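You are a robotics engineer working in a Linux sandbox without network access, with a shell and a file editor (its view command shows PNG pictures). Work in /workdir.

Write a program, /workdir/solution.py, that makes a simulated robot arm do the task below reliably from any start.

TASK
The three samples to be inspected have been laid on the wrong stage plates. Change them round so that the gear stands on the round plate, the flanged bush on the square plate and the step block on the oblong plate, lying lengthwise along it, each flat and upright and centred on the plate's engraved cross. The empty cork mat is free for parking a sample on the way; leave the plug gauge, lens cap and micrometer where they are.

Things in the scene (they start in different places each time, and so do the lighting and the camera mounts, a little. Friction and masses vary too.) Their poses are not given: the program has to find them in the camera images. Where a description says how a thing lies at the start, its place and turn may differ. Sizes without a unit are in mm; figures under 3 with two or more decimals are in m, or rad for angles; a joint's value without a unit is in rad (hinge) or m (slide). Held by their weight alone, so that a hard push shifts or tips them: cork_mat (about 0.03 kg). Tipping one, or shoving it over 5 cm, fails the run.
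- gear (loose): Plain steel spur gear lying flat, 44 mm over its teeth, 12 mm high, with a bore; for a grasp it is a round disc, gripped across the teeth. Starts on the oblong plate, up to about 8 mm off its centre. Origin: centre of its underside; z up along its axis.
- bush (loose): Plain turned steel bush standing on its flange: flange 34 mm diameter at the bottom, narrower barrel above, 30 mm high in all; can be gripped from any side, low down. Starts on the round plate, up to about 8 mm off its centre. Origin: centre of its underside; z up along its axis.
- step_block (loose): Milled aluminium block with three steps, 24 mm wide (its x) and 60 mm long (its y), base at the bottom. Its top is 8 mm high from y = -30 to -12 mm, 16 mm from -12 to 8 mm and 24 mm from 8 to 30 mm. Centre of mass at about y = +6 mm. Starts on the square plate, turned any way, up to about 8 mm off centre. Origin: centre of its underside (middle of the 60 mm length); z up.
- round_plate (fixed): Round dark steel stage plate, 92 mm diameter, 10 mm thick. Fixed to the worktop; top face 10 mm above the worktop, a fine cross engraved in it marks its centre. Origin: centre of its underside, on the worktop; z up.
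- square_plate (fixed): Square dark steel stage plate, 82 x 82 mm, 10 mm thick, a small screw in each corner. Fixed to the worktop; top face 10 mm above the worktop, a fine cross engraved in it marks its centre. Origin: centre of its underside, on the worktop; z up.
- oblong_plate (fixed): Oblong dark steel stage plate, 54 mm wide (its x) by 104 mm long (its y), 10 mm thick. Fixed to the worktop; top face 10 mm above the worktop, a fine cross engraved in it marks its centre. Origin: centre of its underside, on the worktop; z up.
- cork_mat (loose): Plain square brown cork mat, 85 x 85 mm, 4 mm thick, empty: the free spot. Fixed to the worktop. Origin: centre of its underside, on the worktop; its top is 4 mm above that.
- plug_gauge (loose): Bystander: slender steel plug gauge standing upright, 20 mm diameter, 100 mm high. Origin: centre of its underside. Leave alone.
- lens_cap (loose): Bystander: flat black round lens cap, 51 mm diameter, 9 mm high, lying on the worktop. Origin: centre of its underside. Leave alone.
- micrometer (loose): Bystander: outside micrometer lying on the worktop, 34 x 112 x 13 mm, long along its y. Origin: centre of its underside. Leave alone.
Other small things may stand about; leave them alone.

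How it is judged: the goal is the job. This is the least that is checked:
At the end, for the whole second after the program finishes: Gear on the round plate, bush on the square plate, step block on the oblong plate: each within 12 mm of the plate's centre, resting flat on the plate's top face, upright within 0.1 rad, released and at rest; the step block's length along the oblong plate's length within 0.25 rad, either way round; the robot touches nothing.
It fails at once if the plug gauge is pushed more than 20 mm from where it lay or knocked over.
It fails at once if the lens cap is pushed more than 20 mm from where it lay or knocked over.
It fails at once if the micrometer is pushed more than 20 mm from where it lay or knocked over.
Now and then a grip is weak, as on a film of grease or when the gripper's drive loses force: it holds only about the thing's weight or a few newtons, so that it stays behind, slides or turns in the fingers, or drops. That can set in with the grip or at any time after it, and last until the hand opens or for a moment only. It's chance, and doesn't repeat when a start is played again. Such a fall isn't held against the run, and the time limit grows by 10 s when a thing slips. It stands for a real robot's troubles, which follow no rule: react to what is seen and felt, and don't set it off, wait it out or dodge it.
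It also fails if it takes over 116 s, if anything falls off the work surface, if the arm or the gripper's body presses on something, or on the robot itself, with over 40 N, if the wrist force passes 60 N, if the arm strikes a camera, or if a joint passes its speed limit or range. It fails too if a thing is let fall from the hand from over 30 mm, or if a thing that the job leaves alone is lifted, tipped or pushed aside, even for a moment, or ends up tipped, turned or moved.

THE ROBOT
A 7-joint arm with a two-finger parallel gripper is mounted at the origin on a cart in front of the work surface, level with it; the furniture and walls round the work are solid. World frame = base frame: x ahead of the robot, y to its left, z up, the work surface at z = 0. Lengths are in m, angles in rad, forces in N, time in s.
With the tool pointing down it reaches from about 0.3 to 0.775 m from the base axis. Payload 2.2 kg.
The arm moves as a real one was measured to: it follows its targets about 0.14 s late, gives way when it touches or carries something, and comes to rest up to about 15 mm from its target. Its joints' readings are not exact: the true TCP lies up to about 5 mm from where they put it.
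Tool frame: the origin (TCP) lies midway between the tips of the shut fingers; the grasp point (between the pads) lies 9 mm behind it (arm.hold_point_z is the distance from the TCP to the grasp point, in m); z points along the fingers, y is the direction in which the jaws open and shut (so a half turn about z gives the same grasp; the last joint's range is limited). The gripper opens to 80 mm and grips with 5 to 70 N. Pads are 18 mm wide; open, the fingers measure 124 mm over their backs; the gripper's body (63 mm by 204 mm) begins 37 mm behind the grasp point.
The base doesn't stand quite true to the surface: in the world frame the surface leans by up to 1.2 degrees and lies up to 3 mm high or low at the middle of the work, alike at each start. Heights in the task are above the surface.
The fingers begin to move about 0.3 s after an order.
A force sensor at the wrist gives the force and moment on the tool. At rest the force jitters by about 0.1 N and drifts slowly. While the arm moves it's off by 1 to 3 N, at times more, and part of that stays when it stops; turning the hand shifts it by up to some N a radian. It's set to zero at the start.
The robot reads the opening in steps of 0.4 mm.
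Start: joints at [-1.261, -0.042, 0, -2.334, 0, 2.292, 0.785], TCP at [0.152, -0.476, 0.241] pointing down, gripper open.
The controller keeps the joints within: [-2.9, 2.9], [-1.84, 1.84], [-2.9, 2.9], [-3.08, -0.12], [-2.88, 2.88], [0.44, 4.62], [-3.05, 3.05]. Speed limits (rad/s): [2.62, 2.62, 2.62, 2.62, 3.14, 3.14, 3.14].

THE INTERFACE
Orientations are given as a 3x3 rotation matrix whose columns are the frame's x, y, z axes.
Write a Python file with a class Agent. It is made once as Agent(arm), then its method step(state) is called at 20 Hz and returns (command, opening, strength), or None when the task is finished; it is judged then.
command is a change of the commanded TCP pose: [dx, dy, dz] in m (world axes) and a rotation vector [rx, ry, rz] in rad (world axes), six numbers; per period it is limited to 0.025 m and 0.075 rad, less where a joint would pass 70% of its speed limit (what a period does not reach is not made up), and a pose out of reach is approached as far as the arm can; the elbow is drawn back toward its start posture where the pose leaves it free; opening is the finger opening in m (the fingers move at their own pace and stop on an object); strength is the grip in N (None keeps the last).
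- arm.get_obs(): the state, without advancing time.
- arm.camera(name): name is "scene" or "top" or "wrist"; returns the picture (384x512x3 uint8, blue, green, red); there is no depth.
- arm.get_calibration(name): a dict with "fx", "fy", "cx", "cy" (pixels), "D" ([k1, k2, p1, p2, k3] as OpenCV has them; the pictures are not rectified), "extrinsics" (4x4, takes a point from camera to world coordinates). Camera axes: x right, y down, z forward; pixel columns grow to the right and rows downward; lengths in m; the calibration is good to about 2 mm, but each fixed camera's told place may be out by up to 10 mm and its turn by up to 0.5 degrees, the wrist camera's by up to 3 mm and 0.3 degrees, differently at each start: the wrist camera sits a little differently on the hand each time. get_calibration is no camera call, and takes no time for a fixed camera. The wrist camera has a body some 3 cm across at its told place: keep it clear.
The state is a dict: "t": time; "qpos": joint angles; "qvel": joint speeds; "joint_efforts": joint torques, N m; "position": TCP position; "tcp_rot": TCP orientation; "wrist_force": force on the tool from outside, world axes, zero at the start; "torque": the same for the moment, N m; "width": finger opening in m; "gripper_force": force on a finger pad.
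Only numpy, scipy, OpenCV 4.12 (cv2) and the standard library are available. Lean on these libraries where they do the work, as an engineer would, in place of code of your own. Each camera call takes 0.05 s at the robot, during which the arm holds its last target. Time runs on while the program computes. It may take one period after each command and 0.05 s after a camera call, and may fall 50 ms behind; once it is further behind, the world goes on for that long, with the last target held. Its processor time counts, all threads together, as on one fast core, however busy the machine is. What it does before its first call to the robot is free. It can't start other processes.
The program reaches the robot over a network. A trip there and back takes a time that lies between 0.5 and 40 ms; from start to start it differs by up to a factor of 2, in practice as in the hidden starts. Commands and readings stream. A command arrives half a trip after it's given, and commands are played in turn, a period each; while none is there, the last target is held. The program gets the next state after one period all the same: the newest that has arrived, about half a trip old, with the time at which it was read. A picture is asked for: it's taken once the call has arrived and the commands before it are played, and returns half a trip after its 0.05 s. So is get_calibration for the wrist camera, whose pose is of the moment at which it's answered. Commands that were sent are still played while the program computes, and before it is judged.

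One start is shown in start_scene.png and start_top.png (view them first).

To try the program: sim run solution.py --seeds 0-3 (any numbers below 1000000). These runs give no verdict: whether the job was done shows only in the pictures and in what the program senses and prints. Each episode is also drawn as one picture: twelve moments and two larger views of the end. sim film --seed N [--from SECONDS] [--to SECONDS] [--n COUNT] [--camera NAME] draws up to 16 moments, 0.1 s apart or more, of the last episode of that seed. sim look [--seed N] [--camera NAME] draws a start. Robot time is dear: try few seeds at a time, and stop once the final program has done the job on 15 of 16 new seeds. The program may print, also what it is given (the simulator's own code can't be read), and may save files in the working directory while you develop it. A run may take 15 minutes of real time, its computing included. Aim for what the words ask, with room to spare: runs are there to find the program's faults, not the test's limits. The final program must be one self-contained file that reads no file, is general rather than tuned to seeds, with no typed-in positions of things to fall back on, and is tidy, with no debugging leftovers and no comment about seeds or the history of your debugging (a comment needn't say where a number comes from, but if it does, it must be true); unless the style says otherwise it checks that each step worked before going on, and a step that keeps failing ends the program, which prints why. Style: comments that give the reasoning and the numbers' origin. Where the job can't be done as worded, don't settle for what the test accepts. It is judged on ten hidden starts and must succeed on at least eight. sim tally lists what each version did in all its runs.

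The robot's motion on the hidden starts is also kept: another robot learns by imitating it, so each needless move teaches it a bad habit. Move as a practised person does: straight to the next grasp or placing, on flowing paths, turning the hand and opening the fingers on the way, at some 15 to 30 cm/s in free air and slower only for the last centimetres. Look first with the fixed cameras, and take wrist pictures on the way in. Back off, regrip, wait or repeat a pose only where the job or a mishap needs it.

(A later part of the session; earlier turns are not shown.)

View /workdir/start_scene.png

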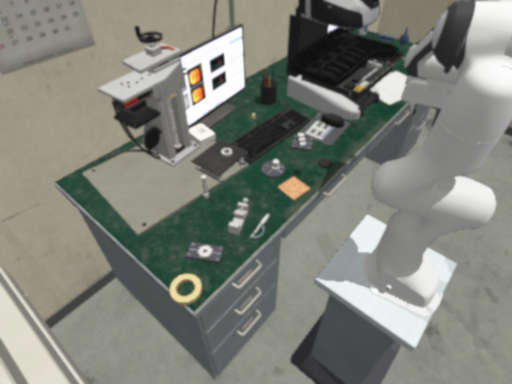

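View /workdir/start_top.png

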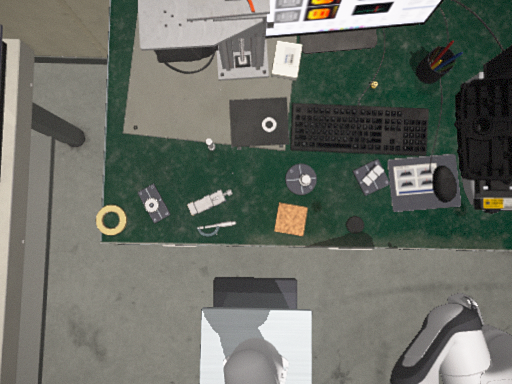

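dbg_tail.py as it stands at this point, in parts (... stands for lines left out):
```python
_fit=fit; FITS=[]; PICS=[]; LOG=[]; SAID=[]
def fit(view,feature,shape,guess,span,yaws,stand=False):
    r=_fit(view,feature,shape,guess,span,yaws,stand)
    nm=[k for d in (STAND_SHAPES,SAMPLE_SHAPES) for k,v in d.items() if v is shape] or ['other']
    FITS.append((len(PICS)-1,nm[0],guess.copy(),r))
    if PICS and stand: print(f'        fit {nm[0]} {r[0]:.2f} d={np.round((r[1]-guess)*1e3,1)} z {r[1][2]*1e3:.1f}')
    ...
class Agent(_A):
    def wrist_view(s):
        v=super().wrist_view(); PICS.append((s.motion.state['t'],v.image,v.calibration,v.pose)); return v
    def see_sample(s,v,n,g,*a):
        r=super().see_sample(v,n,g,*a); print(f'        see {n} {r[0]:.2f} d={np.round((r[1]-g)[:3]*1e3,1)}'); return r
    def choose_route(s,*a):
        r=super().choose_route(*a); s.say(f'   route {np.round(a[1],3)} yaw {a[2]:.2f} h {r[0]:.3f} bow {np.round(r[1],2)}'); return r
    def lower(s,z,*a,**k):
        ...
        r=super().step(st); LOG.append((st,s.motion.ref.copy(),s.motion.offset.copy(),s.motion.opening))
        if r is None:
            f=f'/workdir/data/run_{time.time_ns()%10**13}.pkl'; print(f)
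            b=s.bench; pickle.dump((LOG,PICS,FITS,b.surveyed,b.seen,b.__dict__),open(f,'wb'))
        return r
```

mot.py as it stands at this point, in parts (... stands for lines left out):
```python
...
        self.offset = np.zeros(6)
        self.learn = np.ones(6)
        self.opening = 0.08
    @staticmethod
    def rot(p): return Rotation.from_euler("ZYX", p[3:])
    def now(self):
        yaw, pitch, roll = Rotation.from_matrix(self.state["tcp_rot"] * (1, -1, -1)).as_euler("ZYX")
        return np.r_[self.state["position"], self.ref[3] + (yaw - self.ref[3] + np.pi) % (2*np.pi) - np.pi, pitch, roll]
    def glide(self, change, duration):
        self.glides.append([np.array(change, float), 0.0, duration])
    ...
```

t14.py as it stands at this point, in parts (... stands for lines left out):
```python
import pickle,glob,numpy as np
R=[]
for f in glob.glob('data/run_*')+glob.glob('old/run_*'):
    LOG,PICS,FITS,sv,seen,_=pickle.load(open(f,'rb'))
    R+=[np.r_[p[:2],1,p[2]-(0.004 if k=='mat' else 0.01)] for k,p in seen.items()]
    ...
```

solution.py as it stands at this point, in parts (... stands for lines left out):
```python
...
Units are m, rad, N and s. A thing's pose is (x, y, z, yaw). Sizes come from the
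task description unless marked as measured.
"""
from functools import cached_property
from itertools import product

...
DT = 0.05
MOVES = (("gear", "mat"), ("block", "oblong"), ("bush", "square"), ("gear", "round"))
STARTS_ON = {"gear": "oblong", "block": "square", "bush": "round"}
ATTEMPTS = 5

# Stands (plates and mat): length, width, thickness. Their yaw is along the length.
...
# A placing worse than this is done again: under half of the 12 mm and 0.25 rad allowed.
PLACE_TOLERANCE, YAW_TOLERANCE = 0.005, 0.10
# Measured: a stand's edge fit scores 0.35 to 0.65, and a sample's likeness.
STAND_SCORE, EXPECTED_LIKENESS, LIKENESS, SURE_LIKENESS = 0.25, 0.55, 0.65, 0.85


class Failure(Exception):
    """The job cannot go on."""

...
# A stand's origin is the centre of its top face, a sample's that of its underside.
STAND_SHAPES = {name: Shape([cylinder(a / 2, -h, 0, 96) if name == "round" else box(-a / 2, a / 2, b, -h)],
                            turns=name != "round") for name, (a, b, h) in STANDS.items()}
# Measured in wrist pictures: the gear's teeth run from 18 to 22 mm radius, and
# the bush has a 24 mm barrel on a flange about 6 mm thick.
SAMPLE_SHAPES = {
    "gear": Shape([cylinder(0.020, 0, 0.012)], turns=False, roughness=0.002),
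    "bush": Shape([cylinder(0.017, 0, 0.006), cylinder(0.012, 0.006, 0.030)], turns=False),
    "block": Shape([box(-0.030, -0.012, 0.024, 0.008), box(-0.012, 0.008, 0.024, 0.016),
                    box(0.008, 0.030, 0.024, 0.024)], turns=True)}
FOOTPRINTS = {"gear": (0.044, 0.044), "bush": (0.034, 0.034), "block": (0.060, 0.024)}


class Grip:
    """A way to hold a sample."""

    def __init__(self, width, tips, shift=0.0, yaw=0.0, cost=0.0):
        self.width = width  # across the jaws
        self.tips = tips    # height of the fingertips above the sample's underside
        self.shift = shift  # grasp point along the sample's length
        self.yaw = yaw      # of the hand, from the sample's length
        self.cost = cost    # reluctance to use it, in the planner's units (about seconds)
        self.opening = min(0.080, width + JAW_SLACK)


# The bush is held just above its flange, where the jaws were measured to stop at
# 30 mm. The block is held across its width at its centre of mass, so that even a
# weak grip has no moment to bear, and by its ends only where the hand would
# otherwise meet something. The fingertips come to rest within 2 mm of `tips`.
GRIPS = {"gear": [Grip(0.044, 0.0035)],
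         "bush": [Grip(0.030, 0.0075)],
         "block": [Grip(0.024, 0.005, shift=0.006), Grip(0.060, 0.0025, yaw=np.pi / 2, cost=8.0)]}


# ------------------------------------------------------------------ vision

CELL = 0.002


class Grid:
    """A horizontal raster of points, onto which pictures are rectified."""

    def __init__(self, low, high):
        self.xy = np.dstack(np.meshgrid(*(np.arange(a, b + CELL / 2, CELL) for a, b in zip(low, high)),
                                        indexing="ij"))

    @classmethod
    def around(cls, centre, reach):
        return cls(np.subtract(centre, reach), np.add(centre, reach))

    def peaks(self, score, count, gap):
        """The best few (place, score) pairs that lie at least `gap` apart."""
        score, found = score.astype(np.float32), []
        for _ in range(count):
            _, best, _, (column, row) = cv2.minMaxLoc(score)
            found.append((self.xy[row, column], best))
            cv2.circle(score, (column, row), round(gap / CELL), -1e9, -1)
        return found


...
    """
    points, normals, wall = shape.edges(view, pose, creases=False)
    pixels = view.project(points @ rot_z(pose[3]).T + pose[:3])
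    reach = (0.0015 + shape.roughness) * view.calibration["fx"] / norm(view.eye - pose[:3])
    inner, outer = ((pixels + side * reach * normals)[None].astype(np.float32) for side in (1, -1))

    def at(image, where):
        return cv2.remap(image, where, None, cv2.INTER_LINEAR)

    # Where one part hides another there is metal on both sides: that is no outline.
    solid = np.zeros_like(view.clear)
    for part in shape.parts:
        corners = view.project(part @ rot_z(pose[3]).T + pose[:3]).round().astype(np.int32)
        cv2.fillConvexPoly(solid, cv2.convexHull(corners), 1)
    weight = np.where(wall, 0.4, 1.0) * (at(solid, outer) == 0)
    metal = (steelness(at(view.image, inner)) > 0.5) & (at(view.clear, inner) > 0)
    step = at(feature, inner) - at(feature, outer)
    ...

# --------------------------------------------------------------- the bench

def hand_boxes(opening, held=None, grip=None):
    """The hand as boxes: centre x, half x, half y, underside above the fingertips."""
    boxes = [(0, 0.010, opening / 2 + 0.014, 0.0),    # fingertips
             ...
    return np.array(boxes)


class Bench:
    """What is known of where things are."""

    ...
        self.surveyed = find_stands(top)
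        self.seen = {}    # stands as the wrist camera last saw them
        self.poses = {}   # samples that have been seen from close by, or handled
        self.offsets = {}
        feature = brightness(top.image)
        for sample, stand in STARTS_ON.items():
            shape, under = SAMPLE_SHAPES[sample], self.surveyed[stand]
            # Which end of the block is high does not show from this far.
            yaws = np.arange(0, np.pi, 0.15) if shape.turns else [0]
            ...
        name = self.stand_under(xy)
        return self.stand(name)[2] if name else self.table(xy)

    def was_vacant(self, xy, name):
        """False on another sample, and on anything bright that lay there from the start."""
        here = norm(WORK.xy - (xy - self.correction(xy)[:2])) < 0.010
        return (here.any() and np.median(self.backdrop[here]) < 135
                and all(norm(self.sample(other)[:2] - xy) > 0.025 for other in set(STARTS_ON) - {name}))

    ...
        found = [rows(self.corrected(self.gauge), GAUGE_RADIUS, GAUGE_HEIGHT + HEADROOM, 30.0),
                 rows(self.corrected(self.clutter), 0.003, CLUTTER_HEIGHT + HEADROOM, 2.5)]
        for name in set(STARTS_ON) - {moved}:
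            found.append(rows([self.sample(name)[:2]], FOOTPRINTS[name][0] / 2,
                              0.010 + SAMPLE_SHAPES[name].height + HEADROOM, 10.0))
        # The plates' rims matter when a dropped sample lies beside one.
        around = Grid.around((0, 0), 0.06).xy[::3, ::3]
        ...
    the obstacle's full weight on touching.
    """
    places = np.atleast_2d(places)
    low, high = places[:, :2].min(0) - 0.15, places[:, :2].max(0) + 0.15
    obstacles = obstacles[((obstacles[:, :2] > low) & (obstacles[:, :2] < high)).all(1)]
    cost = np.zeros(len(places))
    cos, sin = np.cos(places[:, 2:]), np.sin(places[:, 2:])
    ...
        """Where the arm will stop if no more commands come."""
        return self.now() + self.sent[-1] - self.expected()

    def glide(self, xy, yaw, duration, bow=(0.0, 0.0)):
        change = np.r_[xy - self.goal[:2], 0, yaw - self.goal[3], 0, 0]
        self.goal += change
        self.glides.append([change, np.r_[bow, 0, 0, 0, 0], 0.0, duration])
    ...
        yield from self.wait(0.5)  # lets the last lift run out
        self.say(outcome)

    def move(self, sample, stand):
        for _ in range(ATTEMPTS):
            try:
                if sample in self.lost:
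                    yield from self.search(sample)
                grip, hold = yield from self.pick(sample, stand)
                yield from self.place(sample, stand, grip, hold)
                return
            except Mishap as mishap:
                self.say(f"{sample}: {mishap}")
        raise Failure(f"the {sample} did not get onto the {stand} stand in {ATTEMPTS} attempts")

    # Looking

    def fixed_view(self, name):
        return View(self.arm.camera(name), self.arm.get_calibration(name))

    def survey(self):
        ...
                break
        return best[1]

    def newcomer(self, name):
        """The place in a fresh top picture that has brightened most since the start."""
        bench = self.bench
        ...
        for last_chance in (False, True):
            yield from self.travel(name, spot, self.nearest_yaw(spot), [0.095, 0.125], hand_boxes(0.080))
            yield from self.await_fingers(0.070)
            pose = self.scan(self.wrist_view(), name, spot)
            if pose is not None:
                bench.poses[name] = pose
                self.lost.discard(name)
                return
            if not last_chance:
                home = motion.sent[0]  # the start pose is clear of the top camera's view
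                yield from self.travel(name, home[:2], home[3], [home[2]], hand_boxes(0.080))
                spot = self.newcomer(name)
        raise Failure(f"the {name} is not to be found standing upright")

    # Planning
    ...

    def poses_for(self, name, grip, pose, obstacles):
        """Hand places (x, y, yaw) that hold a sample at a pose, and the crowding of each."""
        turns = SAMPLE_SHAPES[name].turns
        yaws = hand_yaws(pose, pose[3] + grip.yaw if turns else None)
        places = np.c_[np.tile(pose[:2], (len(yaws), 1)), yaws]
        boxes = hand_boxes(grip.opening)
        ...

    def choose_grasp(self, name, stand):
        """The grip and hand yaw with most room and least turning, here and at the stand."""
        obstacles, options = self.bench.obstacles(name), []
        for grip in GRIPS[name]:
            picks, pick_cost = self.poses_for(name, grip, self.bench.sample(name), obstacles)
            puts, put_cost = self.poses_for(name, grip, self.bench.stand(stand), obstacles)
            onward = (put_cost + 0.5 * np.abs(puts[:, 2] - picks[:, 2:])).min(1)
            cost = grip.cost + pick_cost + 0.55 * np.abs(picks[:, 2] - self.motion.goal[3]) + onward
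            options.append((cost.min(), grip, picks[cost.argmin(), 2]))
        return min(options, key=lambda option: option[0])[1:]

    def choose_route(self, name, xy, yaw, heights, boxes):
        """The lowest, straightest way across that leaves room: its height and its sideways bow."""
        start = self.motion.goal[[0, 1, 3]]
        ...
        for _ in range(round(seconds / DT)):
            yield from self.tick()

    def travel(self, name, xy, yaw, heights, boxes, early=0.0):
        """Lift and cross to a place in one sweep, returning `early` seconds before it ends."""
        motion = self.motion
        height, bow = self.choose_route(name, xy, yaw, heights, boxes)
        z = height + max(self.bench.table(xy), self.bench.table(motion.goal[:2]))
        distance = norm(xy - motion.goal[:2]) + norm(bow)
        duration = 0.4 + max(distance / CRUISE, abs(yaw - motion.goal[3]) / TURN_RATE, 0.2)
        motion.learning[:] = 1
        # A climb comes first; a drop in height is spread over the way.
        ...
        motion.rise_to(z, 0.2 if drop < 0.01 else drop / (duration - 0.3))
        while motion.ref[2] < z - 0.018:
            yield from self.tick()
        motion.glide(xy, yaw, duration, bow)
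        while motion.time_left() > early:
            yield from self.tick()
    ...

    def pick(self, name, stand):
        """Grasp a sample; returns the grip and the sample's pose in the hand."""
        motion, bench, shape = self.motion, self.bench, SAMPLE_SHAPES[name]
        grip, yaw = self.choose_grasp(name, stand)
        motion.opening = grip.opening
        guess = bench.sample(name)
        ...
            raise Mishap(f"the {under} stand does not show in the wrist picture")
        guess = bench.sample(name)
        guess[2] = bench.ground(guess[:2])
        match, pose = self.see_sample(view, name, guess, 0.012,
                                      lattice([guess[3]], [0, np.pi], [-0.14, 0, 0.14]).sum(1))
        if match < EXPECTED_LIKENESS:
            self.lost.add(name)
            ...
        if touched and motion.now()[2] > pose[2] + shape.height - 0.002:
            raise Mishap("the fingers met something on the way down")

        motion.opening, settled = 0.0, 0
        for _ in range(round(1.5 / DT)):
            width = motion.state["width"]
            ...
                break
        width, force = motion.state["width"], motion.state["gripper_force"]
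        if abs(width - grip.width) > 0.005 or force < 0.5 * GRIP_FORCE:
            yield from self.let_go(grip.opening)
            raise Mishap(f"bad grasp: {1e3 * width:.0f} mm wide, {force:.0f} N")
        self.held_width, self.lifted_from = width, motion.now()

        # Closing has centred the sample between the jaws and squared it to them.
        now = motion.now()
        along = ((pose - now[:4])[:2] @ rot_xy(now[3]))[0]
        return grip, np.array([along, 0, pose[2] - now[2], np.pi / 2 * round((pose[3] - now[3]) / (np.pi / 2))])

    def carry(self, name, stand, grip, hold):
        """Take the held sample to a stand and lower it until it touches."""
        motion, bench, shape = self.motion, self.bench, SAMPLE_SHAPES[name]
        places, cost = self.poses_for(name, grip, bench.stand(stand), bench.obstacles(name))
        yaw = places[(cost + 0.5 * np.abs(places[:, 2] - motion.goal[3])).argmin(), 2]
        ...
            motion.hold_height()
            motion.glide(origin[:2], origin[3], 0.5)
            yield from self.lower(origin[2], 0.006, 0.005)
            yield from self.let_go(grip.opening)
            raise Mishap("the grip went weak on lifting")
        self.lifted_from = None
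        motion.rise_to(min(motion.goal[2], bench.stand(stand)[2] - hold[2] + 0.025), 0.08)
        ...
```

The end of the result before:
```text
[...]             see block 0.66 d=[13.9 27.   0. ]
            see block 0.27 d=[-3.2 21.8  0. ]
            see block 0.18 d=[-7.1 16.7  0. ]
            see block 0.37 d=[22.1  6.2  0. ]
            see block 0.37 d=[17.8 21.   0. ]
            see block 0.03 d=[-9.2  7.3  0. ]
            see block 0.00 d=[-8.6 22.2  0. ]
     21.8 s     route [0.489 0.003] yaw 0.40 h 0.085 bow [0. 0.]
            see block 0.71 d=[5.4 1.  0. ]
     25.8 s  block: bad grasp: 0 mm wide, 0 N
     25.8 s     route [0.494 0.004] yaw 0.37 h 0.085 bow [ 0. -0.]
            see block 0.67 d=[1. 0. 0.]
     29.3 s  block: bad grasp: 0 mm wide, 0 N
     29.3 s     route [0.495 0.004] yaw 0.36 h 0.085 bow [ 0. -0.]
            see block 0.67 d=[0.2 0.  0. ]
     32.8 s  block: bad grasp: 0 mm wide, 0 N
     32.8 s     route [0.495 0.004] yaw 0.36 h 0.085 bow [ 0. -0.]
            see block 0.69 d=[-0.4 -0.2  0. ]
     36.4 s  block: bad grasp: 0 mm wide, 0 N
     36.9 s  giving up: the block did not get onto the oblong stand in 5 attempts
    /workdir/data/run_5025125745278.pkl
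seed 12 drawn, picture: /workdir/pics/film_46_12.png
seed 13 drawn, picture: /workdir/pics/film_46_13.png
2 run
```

```bash
cd /workdir; cat > raw.py <<'E'
import sys,pickle,cv2,numpy as np
T=[]
for a in sys.argv[1:]:
    f,t0,t1=a.split(':'); import glob; f=glob.glob(f'*/run_*{f}.pkl')[0]
    for t,im,c,p in pickle.load(open(f,'rb'))[1]:
        if float(t0)<=t<=float(t1): im=im.copy(); cv2.putText(im,f'{f[-8:-4]} {t:.1f}',(5,20),0,0.7,(255,0,255),2); T.append(im)
while len(T)%4: T.append(T[0]*0)
cv2.imwrite('m0.png',np.vstack([np.hstack(T[i:i+4]) for i in range(0,len(T),4)]))
E
python3 raw.py 6448:8:9.5 6448:20:55 5278:20:24
```

View /workdir/m0.png

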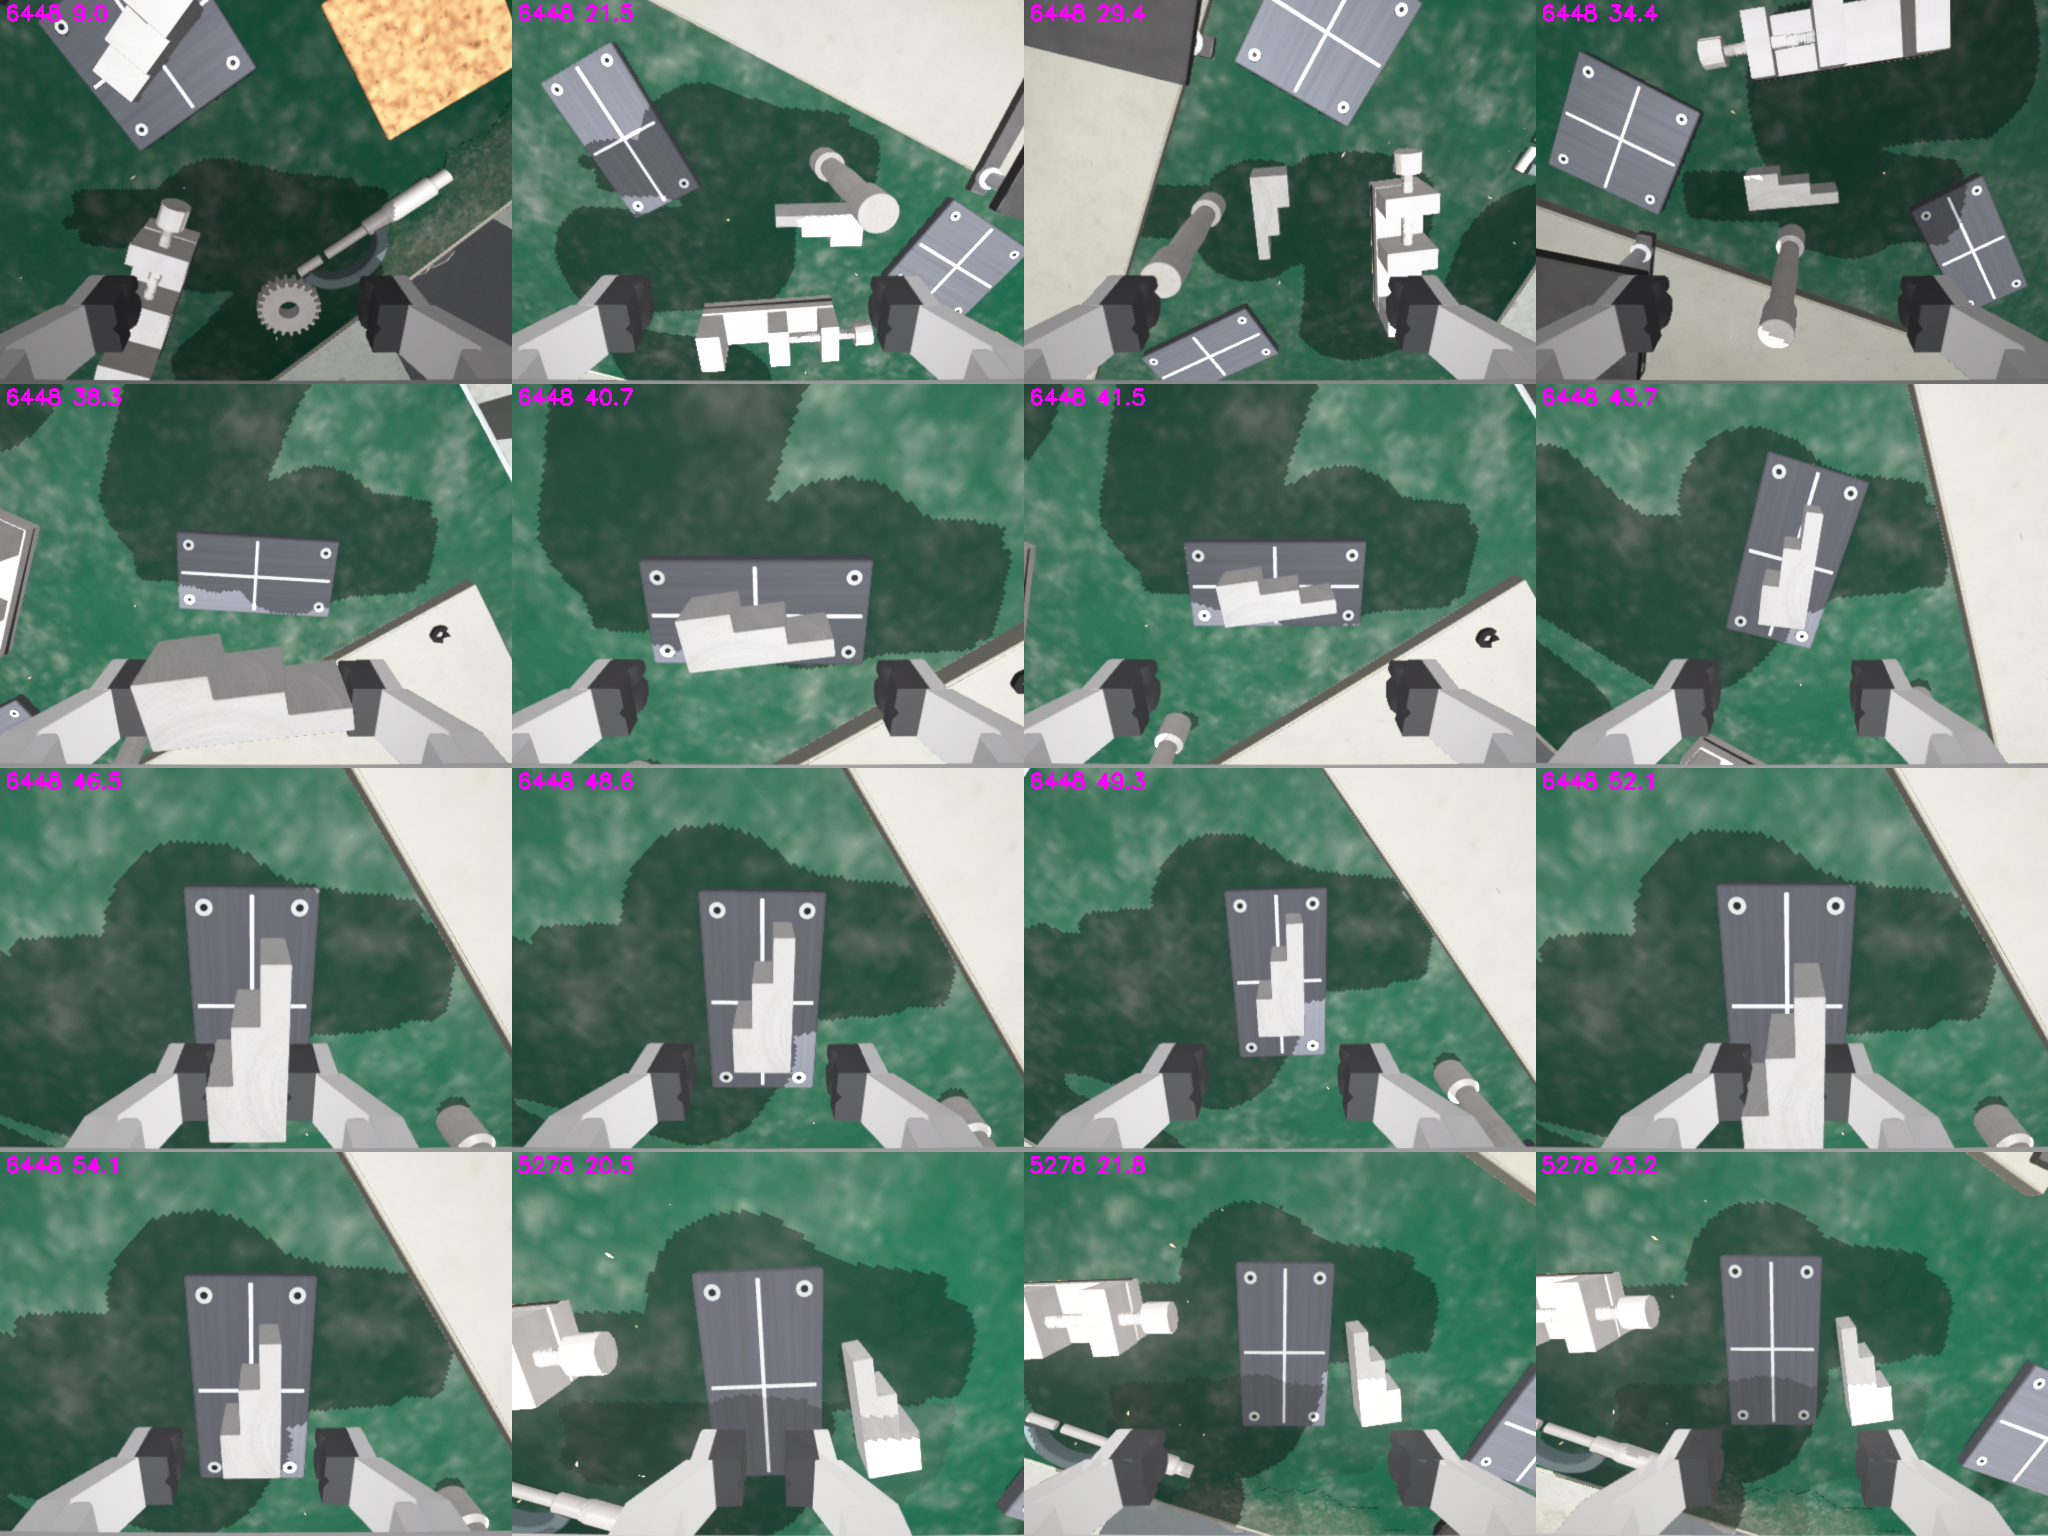

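```bash
cd /workdir; cat > ed5.py <<'E'
exec(open('edlib.py').read())
between('# Measured in wrist pictures: the gear','# ------------------------------------------------------------------ vision','''# Measured in wrist pictures: the gear's teeth run from 18 to 22 mm radius, and
# the bush has a 24 mm barrel on a flange about 6 mm thick.
GEAR = [cylinder(0.020, 0, 0.012)]
BUSH = [cylinder(0.017, 0, 0.006), cylinder(0.012, 0.006, 0.030)]
BLOCK = [box(-0.030, -0.012, 0.024, 0.008), box(-0.012, 0.008, 0.024, 0.016), box(0.008, 0.030, 0.024, 0.024)]


class Grip:
    """A way to hold a sample."""

    def __init__(self, width, tips, shift=0.0, yaw=0.0, cost=0.0):
        self.width = width  # across the jaws
        self.tips = tips    # height of the fingertips above the ground
        self.shift = shift  # grasp point along the sample's x
        self.yaw = yaw      # of the hand, from the sample's x
        self.cost = cost    # reluctance to use it, in the planner's units (about seconds)
        self.opening = min(0.080, width + JAW_SLACK)


class Rest(Shape):
    """A way in which a sample can lie, with the grips that suit it.

    A toppled sample is turned by `angles` (degrees about the fixed x, y and z)
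    so that tipping its +x upward brings it nearer to upright, and its point
    `grasp` lies over the origin.
    """

    def __init__(self, parts, grips, turns, angles=(0, 0, 0), grasp=(0, 0, 0), roughness=0.0):
        turn = Rotation.from_euler("xyz", angles, degrees=True)
        parts = [turn.apply(part) for part in parts]
        self.foot = -np.r_[turn.apply(grasp)[:2], np.vstack(parts)[:, 2].min()]  # centre of its base
        super().__init__([part + self.foot for part in parts], turns, roughness)
        self.grips, self.upright = grips, not any(angles)
        self.corners = np.vstack(self.parts)
        self.half = np.abs(self.corners[:, :2]).max(0) + roughness


# Upright comes first. The bush is held just above its flange, where the jaws were
# measured to stop at 30 mm. The block is held across its width at its centre of
# mass, so that even a weak grip has no moment to bear, and by its ends only where
# the hand would otherwise meet something. The others are how a fall can leave
# them; the angles are those of the flat sides of their convex hulls.
RESTS = {
    "gear": [Rest(GEAR, [Grip(0.044, 0.0035)], turns=False, roughness=0.002)],
    "bush": [Rest(BUSH, [Grip(0.030, 0.0075)], turns=False),
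             Rest(BUSH, [Grip(0.031, 0.006)], True, (0, 100, 0), grasp=(0, 0, 0.013)),  # on its side
             Rest(BUSH, [Grip(0.032, 0.010)], False, (0, 180, 0))],                     # on its head
    "block": [Rest(BLOCK, [Grip(0.024, 0.005, shift=0.006), Grip(0.060, 0.0025, yaw=np.pi / 2, cost=8.0)], True),
              Rest(BLOCK, [Grip(0.060, 0.012)], True, (90, 0, 90), grasp=(0, 0, 0.007)),    # on one side
              Rest(BLOCK, [Grip(0.060, 0.012)], True, (-90, 0, -90), grasp=(0, 0, 0.007)),  # on the other
              Rest(BLOCK, [Grip(0.024, 0.022)], True, (0, 90, 0), grasp=(0, 0, 0.009)),     # on its high end
              Rest(BLOCK, [Grip(0.064, 0.003)], True, (0, 202, 90), grasp=(0, 0, 0.012))]}  # on its steps


''')
rep('''    def at(image, where):
        return cv2.remap(image, where, None, cv2.INTER_LINEAR)
''','''    def at(image, depth):
        """A picture's values `depth` inside the outline."""
        where = pixels + depth * scale * normals
        return cv2.remap(image, where[None].astype(np.float32), None, cv2.INTER_LINEAR)
''')
between('    reach = (0.0015 + shape.roughness)','\n    def at(','''    scale = view.calibration["fx"] / norm(view.eye - pose[:3])
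    reach = 0.0015 + shape.roughness
''')
between('    weight = np.where(wall, 0.4','    good =','''    weight = np.where(wall, 0.4, 1.0) * (at(solid, -reach) == 0)
    metal = (steelness(at(view.image, reach)) > 0.5) & (at(view.clear, reach) > 0)
    # Two depths, so that a line of an engraved cross does not pass for a bright face.
    step = np.minimum(at(feature, reach), at(feature, reach + 0.002)) - at(feature, -reach)
''')
between('def hand_boxes','class Bench','''def hand_boxes(opening, rest=None, grip=None):
    """The hand, and what it holds, as boxes: centre x, half x, half y, underside above the fingertips."""
    boxes = [(0, 0.010, opening / 2 + 0.014, 0.0),    # fingertips
             (0, 0.014, opening / 2 + 0.022, 0.015),  # fingers' backs
             (0, 0.032, 0.102, 0.046),                # body
             (0.045, 0.043, 0.022, 0.074)]            # wrist camera and its bracket
    if rest:
        half = np.abs(rot_xy(grip.yaw) @ rest.half)
        boxes.append((0, half[0] + grip.shift, half[1], -grip.tips))
    return np.array(boxes)


# A toppled sample is tipped by this much and let go on its edge. That is past
# the balance point (39 degrees for the block, 47 for the bush), so it falls onto
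# its base, while the hand's body, camera side up, still clears the plate.
TIP_ANGLE = np.radians(58)
# The hand at that angle: fingers, body, wrist, and the wrist's far end.
TIPPED_BOXES = np.array([(-0.015, 0.030, 0.062, -0.012), (-0.067, 0.045, 0.102, -0.003),
                         (-0.140, 0.040, 0.060, 0.017), (-0.220, 0.050, 0.090, 0.053)])


''')
rep('''        self.offsets = {}
''','''        self.rests = {name: rests[0] for name, rests in RESTS.items()}
        self.offsets = {}  # where the samples lay on their plates in the top picture
''')
rep("shape, under = SAMPLE_SHAPES[sample], self.surveyed[stand]","shape, under = self.rests[sample], self.surveyed[stand]")
rep('''            found.append(rows([self.sample(name)[:2]], FOOTPRINTS[name][0] / 2,
                              0.010 + SAMPLE_SHAPES[name].height + HEADROOM, 10.0))''','''            rest = self.rests[name]
            found.append(rows([self.sample(name)[:2]], rest.half.max(), 0.010 + rest.height + HEADROOM, 10.0))''')
rep('''    low, high = places[:, :2].min(0) - 0.15, places[:, :2].max(0) + 0.15
''','''    reach = np.hypot(np.abs(boxes[:, 0]) + boxes[:, 1], boxes[:, 2]).max() + 0.055
    low, high = places[:, :2].min(0) - reach, places[:, :2].max(0) + reach
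''')
rep('''    def glide(self, xy, yaw, duration, bow=(0.0, 0.0)):
        change = np.r_[xy - self.goal[:2], 0, yaw - self.goal[3], 0, 0]''','''    def glide(self, xy, yaw, duration, bow=(0.0, 0.0), pitch=0.0):
        change = np.r_[xy, self.goal[2], yaw, pitch, 0] - self.goal''')
between('''    def move(self''','''    # Looking''','''    def move(self, sample, stand):
        for _ in range(ATTEMPTS):
            try:
                if sample in self.lost:
                    yield from self.search(sample)
                grip, hold = yield from self.pick(sample, stand)
                if self.bench.rests[sample].upright:
                    yield from self.guarded(sample, hold, self.carry(sample, stand, grip, hold))
                    yield from self.release_and_check(sample, stand, grip, hold)
                    return
                yield from self.guarded(sample, hold, self.set_upright(sample, grip, hold))
            except Mishap as mishap:
                self.say(f"{sample}: {mishap}")
        raise Failure(f"the {sample} did not get onto the {stand} stand in {ATTEMPTS} attempts")

''')
between('    def see_sample(','    def newcomer','''    def see_sample(self, view, rest, guess, span, yaws):
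        """The best match near a guess for a sample lying in a given way."""
        score, pose = fit(view, view.sheen, rest, guess, span, yaws if rest.turns else [0])
        ground = self.bench.ground(pose[:2])
        if abs(ground - pose[2]) > 0.002:  # it lies on something else than the guess did
            score, pose = fit(view, view.sheen, rest, np.r_[pose[:2], ground, 0], 0.008, [pose[3]])
        match = likeness(view, view.sheen, rest, pose)
        return Sighting(match + score, match, rest, pose)

    def identify(self, view, name, xy, span):
        """The best match near a place for a sample lying in any way."""
        guess, yaws = np.r_[xy, self.bench.ground(xy), 0], np.arange(0, 2 * np.pi, 0.28)
        return max((self.see_sample(view, rest, guess, span, yaws) for rest in RESTS[name]),
                   key=lambda sighting: sighting.merit)

    def scan(self, view, name, spot):
        """Look for a lost sample in a wrist picture, from a spot outward; None if it is not there."""
        bench, best = self.bench, None
        tiles = lattice(*[np.arange(-2, 3) * 0.04] * 2)
        for xy in spot + tiles[np.argsort(norm(tiles))]:
            if steelness(view.plan(Grid.around(xy, 0.02), 0.015)).mean() < 0.15 or not bench.in_reach(xy):
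                continue
            seen = self.identify(view, name, xy, 0.024)
            if seen.likeness < LIKENESS or not bench.was_vacant(seen.pose[:2], name):
                continue
            # Centred on the find, every way of lying gets a fair trial.
            seen = self.identify(view, name, seen.pose[:2], 0.016)
            if best is None or seen.merit > best.merit:
                best = seen
            if best.likeness > SURE_LIKENESS:
                break
        return best

''')
rep('''            pose = self.scan(self.wrist_view(), name, spot)
            if pose is not None:
                bench.poses[name] = pose
''','''            yield from self.wait(0.2)
            seen = self.scan(self.wrist_view(), name, spot)
            if seen is not None:
                bench.poses[name], bench.rests[name] = seen.pose, seen.rest
                self.say(f"{name} found again, {'upright' if seen.rest.upright else 'toppled'}")
''')
rep("is not to be found standing upright","is not to be found")
rep('''    def was_vacant(self, xy, name):''','''    @staticmethod
    def in_reach(xy):
        return 0.30 < norm(xy) < 0.72

    def was_vacant(self, xy, name):''')
rep("return (here.any() and np.median","return (self.in_reach(xy) and here.any() and np.median")
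rep("        turns = SAMPLE_SHAPES[name].turns\n        yaws = hand_yaws(pose, pose[3] + grip.yaw if turns else None)","        yaws = hand_yaws(pose, pose[3] + grip.yaw if self.bench.rests[name].turns else None)")
between('''        obstacles, options = self.bench.obstacles(name), []''','''            cost = grip.cost''','''        obstacles, options = self.bench.obstacles(name), []
        rest, pose = self.bench.rests[name], self.bench.sample(name)
        for grip in rest.grips:
            picks, pick_cost = self.poses_for(name, grip, pose, obstacles)
            if rest.upright:
                puts, put_cost = self.poses_for(name, grip, self.bench.stand(stand), obstacles)
                onward = (put_cost + 0.5 * np.abs(puts[:, 2] - picks[:, 2:])).min(1)
            else:  # held the wrong way round it cannot be tipped, and takes one more grasp
                onward = 6.0 * rest.turns * (np.cos(picks[:, 2] - pose[3]) < 0)
''')
rep('''    def choose_route(''','''    def choose_tipping_place(self, name):
        """The empty stand and the hand yaw with most room for the tipped hand."""
        bench, obstacles, options = self.bench, self.bench.obstacles(name), []
        taken = {bench.stand_under(bench.sample(other)[:2]) for other in set(STARTS_ON) - {name}}
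        for stand in [s for s in STARTS_ON.values() if s not in taken]:
            xy = bench.stand(stand)[:2]
            # Tipped sideways the arm keeps clear of the worktop and of its joints' limits.
            turns = np.array([-1.7, -1.5, -1.3, 1.3, 1.5, 1.7])
            yaws = np.arctan2(xy[1], xy[0]) + turns
            cost = crowding(obstacles, TIPPED_BOXES, np.c_[np.tile(xy, (6, 1)), yaws], 0.022)
            # The wrist is better not over the bench's ends, where the survey does not reach.
            cost += 20.0 * (np.abs(xy[1] - 0.25 * np.sin(yaws)) > 0.48)
            cost += 0.3 * np.abs(yaws - self.motion.goal[3]) + 2.0 * norm(xy - self.motion.goal[:2])
            options.append((cost.min(), stand, yaws[cost.argmin()]))
        return min(options)[1:]

    def choose_route(''')
rep("heights, boxes, early=0.0):","heights, boxes, early=0.0, pitch=0.0):")
rep('''        duration = 0.4 + max(distance / CRUISE, abs(yaw - motion.goal[3]) / TURN_RATE, 0.2)''','''        turn = np.hypot(yaw - motion.goal[3], 1.5 * (pitch - motion.goal[4]))
        duration = 0.4 + max(distance / CRUISE, turn / TURN_RATE, 0.2)''')
rep("motion.glide(xy, yaw, duration, bow)","motion.glide(xy, yaw, duration, bow, pitch)")
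rep('''        motion, bench, shape = self.motion, self.bench, SAMPLE_SHAPES[name]
        grip, yaw''','''        motion, bench, rest = self.motion, self.bench, self.bench.rests[name]
        grip, yaw''')
between('''        match, pose = self.see_sample(view, name, guess, 0.012,
                                      lattice''','''        motion.opening, settled''','''        seen = self.see_sample(view, rest, guess, 0.012, lattice([guess[3]], [0, np.pi], YAW_STEPS).sum(1))
        if seen.likeness < LIKENESS:
            self.lost.add(name)
            raise Mishap("it is not where it was expected")
        pose = bench.poses[name] = seen.pose
        if rest.turns:
            yaw += wrap(pose[3] + grip.yaw - yaw, np.pi)
        motion.glide(pose[:2] + rot_xy(pose[3]) @ (grip.shift, 0), yaw, 0.4)

        ledge = rest.height - grip.tips + 0.005
        touched = yield from self.lower(pose[2] + grip.tips, ledge, (grip.opening - grip.width) / 2 - 0.005)
        if touched and motion.now()[2] > pose[2] + rest.height - 0.002:
            self.lost.add(name)
            raise Mishap("the fingers met something on the way down")

''')
rep('''            yield from self.let_go(grip.opening)
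            raise Mishap(f"bad grasp''','''            yield from self.let_go(grip.opening)
            self.lost.add(name)
            raise Mishap(f"bad grasp''')
i=s.index("        return grip, np.array([along")
s=s[:i]+'''        quarters = round((pose[3] - now[3]) / (np.pi / 2)) * rest.turns
        return grip, np.array([along, 0, pose[2] - now[2], quarters * np.pi / 2])

    def guarded(self, name, hold, steps):
        """Run steps with a sample in the hand, and note where it is if it gets away."""
        motion, bench = self.motion, self.bench
        try:
            try:
                yield from steps
            except WeakGrip:
                # Better to put it back and grip afresh than to drop it on the way.
                origin, self.lifted_from = self.lifted_from, None
                motion.brake()
                motion.hold_height()
                motion.glide(origin[:2], origin[3], 0.5)
                yield from self.lower(origin[2], 0.006, 0.005)
                yield from self.let_go(min(0.080, self.held_width + JAW_SLACK))
                raise Mishap("the grip went weak on lifting") from None
        except Mishap:
            # A falling sample keeps pace with the hand, so it lands about under it.
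            now = motion.now()
            bench.poses[name] = np.r_[now[:2], bench.ground(now[:2]), now[3] + hold[3]]
            self.lost.add(name)
            motion.brake()
            raise

    def carry(self, name, stand, grip, hold):
        """Take the held sample to a stand and lower it until it touches."""
        motion, bench, rest = self.motion, self.bench, self.bench.rests[name]
        places, cost = self.poses_for(name, grip, bench.stand(stand), bench.obstacles(name))
        yaw = places[(cost + 0.5 * np.abs(places[:, 2] - motion.goal[3])).argmin(), 2]

        def hand_place():
            target = bench.stand(stand)
            turned = yaw + wrap(target[3] - hold[3] - yaw, np.pi) if rest.turns else yaw
            return target[:2] - rot_xy(turned) @ hold[:2], turned

        # The sample's underside passes over plates, over clutter, with the
        # hand's body over the gauge, or over everything.
        heights = grip.tips + np.array([0.042, 0.058, 0.075, 0.115])
        yield from self.travel(name, *hand_place(), heights, hand_boxes(grip.width, rest, grip), early=0.1)
        self.lifted_from = None
        motion.rise_to(min(motion.goal[2], bench.stand(stand)[2] - hold[2] + 0.025), 0.08)
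        yield from self.wait(0.15)
        # The held sample hides part of the stand; if too much, its earlier pose serves.
        self.see_stand(self.wrist_view(), stand)
        motion.glide(*hand_place(), 0.4)
        touched = yield from self.lower(bench.stand(stand)[2] - hold[2], 0.005, 0.0035, beyond=0.015)
        if not touched:
            raise Failure(f"the {stand} stand is not felt where it was seen")

    def release_and_check(self, name, stand, grip, hold):
        """Let go, and see on the way up how the sample stands."""
        motion, bench, rest = self.motion, self.bench, self.bench.rests[name]
        yield from self.let_go(grip.opening)
        now, top = motion.now(), bench.stand(stand)[2]
        guess = bench.poses[name] = np.r_[now[:2] + rot_xy(now[3]) @ hold[:2], top, now[3] + hold[3]]
        motion.learning[:] = 1
        motion.rise_to(top + HOVER)
        while motion.ref[2] < top + HOVER - 0.018:
            yield from self.tick()

        # Stand and sample come from one picture, so the camera's pose does not enter the miss.
        view = self.wrist_view()
        self.see_stand(view, stand)
        target = bench.stand(stand)
        guess[2] = target[2]
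        seen = self.see_sample(view, rest, guess, 0.012, guess[3] + YAW_STEPS)
        if seen.likeness < SURE_LIKENESS:
            seen = self.identify(view, name, guess[:2], 0.016)
        if seen.likeness < LIKENESS or not seen.rest.upright:
            self.lost.add(name)
            raise Mishap("it is not standing where it was set down")
        pose = bench.poses[name] = seen.pose
        miss, skew = norm((pose - target)[:2]), abs(wrap(pose[3] - target[3], np.pi)) * rest.turns
        report = f"{1e3 * miss:.1f} mm from the centre of the {stand} stand"
        if rest.turns:
            report += f", {skew:.3f} rad askew"
        # A parked sample need only lie safely on the mat.
        if miss > (0.020 if stand == "mat" else PLACE_TOLERANCE) or skew > YAW_TOLERANCE:
            raise Mishap(report)
        self.say(f"{name} set down {report}")

    def set_upright(self, name, grip, hold):
        """Tip a toppled sample over an empty plate and let it fall onto its base.

        Held the wrong way round for that, it is laid down ready for a better grasp.
        """
        motion, bench, rest = self.motion, self.bench, self.bench.rests[name]
        stand, yaw = self.choose_tipping_place(name)
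        target, pitch = bench.stand(stand), -TIP_ANGLE if np.cos(hold[3]) > 0 else 0.0
        in_hand = np.vstack([rest.foot, rest.corners]) @ rot_z(hold[3]).T + hold[:3]
        in_world = attitude([0, 0, 0, yaw, pitch, 0]).apply(in_hand)
        boxes = np.vstack([TIPPED_BOXES, hand_boxes(grip.width, rest, grip)])
        yield from self.travel(name, target[:2] - in_world[0, :2], yaw, [0.08, 0.13], boxes, pitch=pitch)
        self.lifted_from = None
        yield from self.lower(target[2] - in_world[1:, 2].min(), 0.008, 0.005, beyond=0.006)
        yield from self.let_go(0.080)
        yield from self.await_fingers(min(0.078, grip.width + 0.025))
        bench.poses[name] = target.copy()
        self.lost.add(name)
        self.say(f"{name} {'tipped over' if pitch else 'turned round'} on the {stand} stand")
'''
rep("from functools import","from collections import namedtuple\nfrom functools import")
rep('''class Failure(''','''YAW_STEPS = np.array([-0.14, 0, 0.14])  # round a yaw that is roughly known

# One match of a sample in a picture; `merit` ranks rival matches.
Sighting = namedtuple("Sighting", "merit likeness rest pose")


class Failure(''')
rep("\n\n\nYAW_STEPS","\nYAW_STEPS")
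rep("STAND_SCORE, EXPECTED_LIKENESS, LIKENESS, SURE_LIKENESS = 0.25, 0.55, 0.65, 0.85","STAND_SCORE, LIKENESS, SURE_LIKENESS = 0.25, 0.6, 0.8")
rep("ATTEMPTS = 5","ATTEMPTS = 7  # grasps for one move; a fall can take four to put right")
save()
d=open('dbg_tail.py').read()
d=d.replace("[k for d in (STAND_SHAPES,SAMPLE_SHAPES) for k,v in d.items() if v is shape]","[k for k,v in ALL.items() if v is shape]").replace("_fit=fit;","ALL={**STAND_SHAPES,**{f'{k}{i}':r for k,v in RESTS.items() for i,r in enumerate(v)}}\n_fit=fit;")
d=d.replace("""print(f'        see {n} {r[0]:.2f} d={np.round((r[1]-g)[:3]*1e3,1)}'); return r""","""
        if a[0]==0.012: print(f'        see {r.likeness:.2f} d={np.round((r.pose-g)[:3]*1e3,1)}')
        return r
    def identify(s,v,n,*a):
        r=super().identify(v,n,*a); print(f'        ident {n} {RESTS[n].index(r.rest)} {r.likeness:.2f} {r.merit:.2f} {np.round(r.pose*1e3)}'); return r""").replace("g,*a); \n","g,*a)\n").replace("b.__dict__","{k:v for k,v in b.__dict__.items() if k!='rests'}")
open('dbg_tail.py','w').write(d)
E
python3 ed5.py
cat > t15.py <<'E'
from solution import *
import pickle,glob,sys,time
for k,v in RESTS.items():
    for r in v: print(k,round(r.height,4),r.half.round(4),r.foot.round(4),np.sort(r.corners[:,2])[:6].round(4))
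T=[]
for f in sorted(glob.glob('data/run_*'))+sorted(glob.glob('old/run_*')):
    LOG,PICS,FITS,sv,seen,bd=pickle.load(open(f,'rb')); done=set()
    if not isinstance(bd,dict): continue
    a=Agent(None); a.bench=b=Bench.__new__(Bench); b.__dict__=bd
    for j,n,gs,(s,p) in FITS:
        n=n.rstrip('0')
        if j>=0 and n in RESTS and (j,n) not in done and sum(x[0]==j and x[1].startswith(n) for x in FITS)==1:
            done.add((j,n)); v=View(*PICS[j][1:]); t=time.process_time()
            R=[a.see_sample(v,r,np.r_[p[:2],b.ground(p[:2]),0],0.016,np.arange(0,6.28,.28)) for r in RESTS[n]]
            best=int(np.argmax([r.merit for r in R]))
            T.append((n,best,R[best].likeness,R[best].merit-max([r.merit for i,r in enumerate(R) if i!=best],default=0)))
            if best or R[0].likeness<0.8 or T[-1][3]<0.1: print(f[-8:-4],round(PICS[j][0],1),n,best,[(round(r.likeness,2),round(r.merit,2)) for r in R],round(time.process_time()-t,2))
for n in RESTS: print(n,np.percentile([t[2] for t in T if t[0]==n and t[1]==0],[0,10,50]).round(2),sum(t[0]==n for t in T))
E
python3 t15.py
```

```text
gear 0.012 [0.022 0.022] [-0. -0. -0.] [0. 0. 0. 0. 0. 0.]
bush 0.03 [0.017 0.017] [-0. -0. -0.] [0. 0. 0. 0. 0. 0.]
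bush 0.0345 [0.0188 0.017 ] [-0.0128 -0.      0.0178] [0.     0.0002 0.0002 0.0008 0.0008 0.0008]
bush 0.03 [0.017 0.017] [-0.   -0.    0.03] [0. 0. 0. 0. 0. 0.]
block 0.024 [0.03  0.012] [-0. -0. -0.] [0. 0. 0. 0. 0. 0.]
block 0.024 [0.017 0.03 ] [-0.007  0.     0.012] [0. 0. 0. 0. 0. 0.]
block 0.024 [0.017 0.03 ] [-0.007 -0.     0.012] [0. 0. 0. 0. 0. 0.]
block 0.06 [0.015 0.012] [-0.009 -0.     0.03 ] [0.    0.    0.    0.    0.022 0.022]
block 0.0306 [0.012  0.0323] [0.     0.0045 0.0193] [0.     0.     0.0001 0.0001 0.0007 0.0007]
5278 17.0 block 0 [(0.95, 1.25), (0.77, 0.95), (0.74, 0.91), (0.69, 0.82), (0.96, 1.22)] 0.22
5278 23.2 block 1 [(0.35, 0.56), (0.62, 0.78), (0.36, 0.51), (0.57, 0.69), (0.44, 0.63)] 0.22
5278 27.0 block 0 [(0.41, 0.61), (0.28, 0.44), (0.38, 0.54), (0.46, 0.58), (0.36, 0.55)] 0.23
5278 30.5 block 3 [(0.41, 0.6), (0.28, 0.45), (0.38, 0.54), (0.61, 0.73), (0.38, 0.56)] 0.22
5278 33.9 block 0 [(0.41, 0.61), (0.3, 0.47), (0.38, 0.54), (0.49, 0.61), (0.36, 0.55)] 0.22
6448 16.4 block 0 [(0.93, 1.2), (0.72, 0.86), (0.61, 0.79), (0.65, 0.78), (0.96, 1.18)] 0.21
6448 34.4 block 1 [(0.76, 1.02), (1.0, 1.4), (0.56, 0.76), (0.66, 0.94), (0.73, 0.95)] 0.22
6448 40.7 block 1 [(0.5, 0.61), (0.98, 1.25), (0.66, 0.8), (0.32, 0.4), (0.67, 0.8)] 0.21
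6448 43.7 block 1 [(0.53, 0.69), (0.95, 1.23), (0.5, 0.64), (0.73, 0.85), (0.64, 0.81)] 0.21
6448 48.6 block 1 [(0.74, 0.92), (1.0, 1.3), (0.47, 0.6), (0.43, 0.53), (0.66, 0.84)] 0.21
6448 49.3 block 1 [(0.66, 0.85), (0.98, 1.27), (0.55, 0.69), (0.48, 0.6), (0.64, 0.82)] 0.21
6448 54.1 block 1 [(0.7, 0.89), (0.96, 1.26), (0.67, 0.78), (0.63, 0.74), (0.68, 0.86)] 0.22
6784 15.6 block 4 [(0.98, 1.27), (0.76, 0.92), (0.79, 0.95), (0.59, 0.69), (1.0, 1.28)] 0.22
8707 17.5 block 0 [(0.75, 0.98), (0.52, 0.64), (0.4, 0.54), (0.69, 0.83), (0.72, 0.88)] 0.22
1077 12.2 block 0 [(0.95, 1.32), (0.81, 1.01), (0.78, 0.98), (0.71, 0.86), (0.96, 1.27)] 0.21
1077 18.1 block 0 [(0.91, 1.27), (0.76, 0.95), (0.8, 0.97), (0.46, 0.59), (0.96, 1.2)] 0.2
7259 9.2 block 0 [(0.91, 1.2), (0.52, 0.71), (0.62, 0.77), (0.64, 0.78), (0.96, 1.2)] 0.22
7259 14.6 block 0 [(0.82, 1.1), (0.26, 0.36), (0.43, 0.56), (0.5, 0.61), (0.88, 1.08)] 0.21
7259 15.4 block 4 [(0.81, 1.1), (0.62, 0.78), (0.51, 0.67), (0.64, 0.77), (0.88, 1.1)] 0.2
7259 19.9 block 0 [(0.81, 1.09), (0.4, 0.49), (0.47, 0.62), (0.44, 0.54), (0.86, 1.06)] 0.22
7259 20.7 block 4 [(0.79, 1.07), (0.61, 0.75), (0.46, 0.6), (0.73, 0.86), (0.86, 1.08)] 0.21
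7259 25.8 block 0 [(0.83, 1.11), (0.39, 0.48), (0.48, 0.63), (0.47, 0.56), (0.9, 1.1)] 0.21
7259 26.6 block 0 [(0.84, 1.13), (0.64, 0.75), (0.53, 0.69), (0.56, 0.68), (0.9, 1.12)] 0.21
7259 31.3 block 0 [(0.81, 1.08), (0.49, 0.62), (0.47, 0.6), (0.51, 0.61), (0.85, 1.06)] 0.22
7259 32.0 block 0 [(0.79, 1.07), (0.61, 0.75), (0.6, 0.75), (0.76, 0.89), (0.84, 1.06)] 0.21
7259 37.1 block 0 [(0.83, 1.1), (0.37, 0.45), (0.46, 0.6), (0.38, 0.46), (0.9, 1.1)] 0.21
9159 9.0 block 0 [(0.92, 1.21), (0.52, 0.71), (0.59, 0.73), (0.58, 0.73), (0.96, 1.2)] 0.21
9159 14.3 block 0 [(0.83, 1.11), (0.49, 0.62), (0.44, 0.57), (0.46, 0.55), (0.89, 1.09)] 0.21
8081 18.6 block 4 [(0.94, 1.13), (0.45, 0.55), (0.55, 0.7), (0.56, 0.66), (0.95, 1.14)] 0.2
0622 10.0 block 0 [(0.98, 1.29), (0.72, 0.91), (0.82, 1.02), (0.61, 0.76), (0.95, 1.23)] 0.21
0622 15.5 block 4 [(0.91, 1.21), (0.8, 0.96), (0.81, 0.98), (0.46, 0.56), (1.0, 1.29)] 0.21
6361 18.2 block 0 [(0.96, 1.21), (0.65, 0.77), (0.42, 0.52), (0.62, 0.74), (0.98, 1.2)] 0.21
6714 11.7 block 0 [(0.88, 1.16), (0.68, 0.85), (0.65, 0.81), (0.74, 0.89), (0.88, 1.11)] 0.21
6714 17.5 block 0 [(0.81, 1.05), (0.49, 0.57), (0.71, 0.84), (0.49, 0.61), (0.86, 1.03)] 0.2
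6714 31.1 gear 0 [(0.71, 0.93)] 0.01
7664 12.3 block 0 [(0.99, 1.32), (0.82, 1.02), (0.8, 0.99), (0.66, 0.82), (0.95, 1.22)] 0.2
7664 18.4 block 0 [(0.8, 1.0), (0.74, 0.88), (0.61, 0.75), (0.73, 0.83), (0.79, 0.99)] 0.22
gear [0.71 0.9  0.97] 46
bush [0.8  0.89 0.95] 24
block [0.41 0.78 0.88] 40
```

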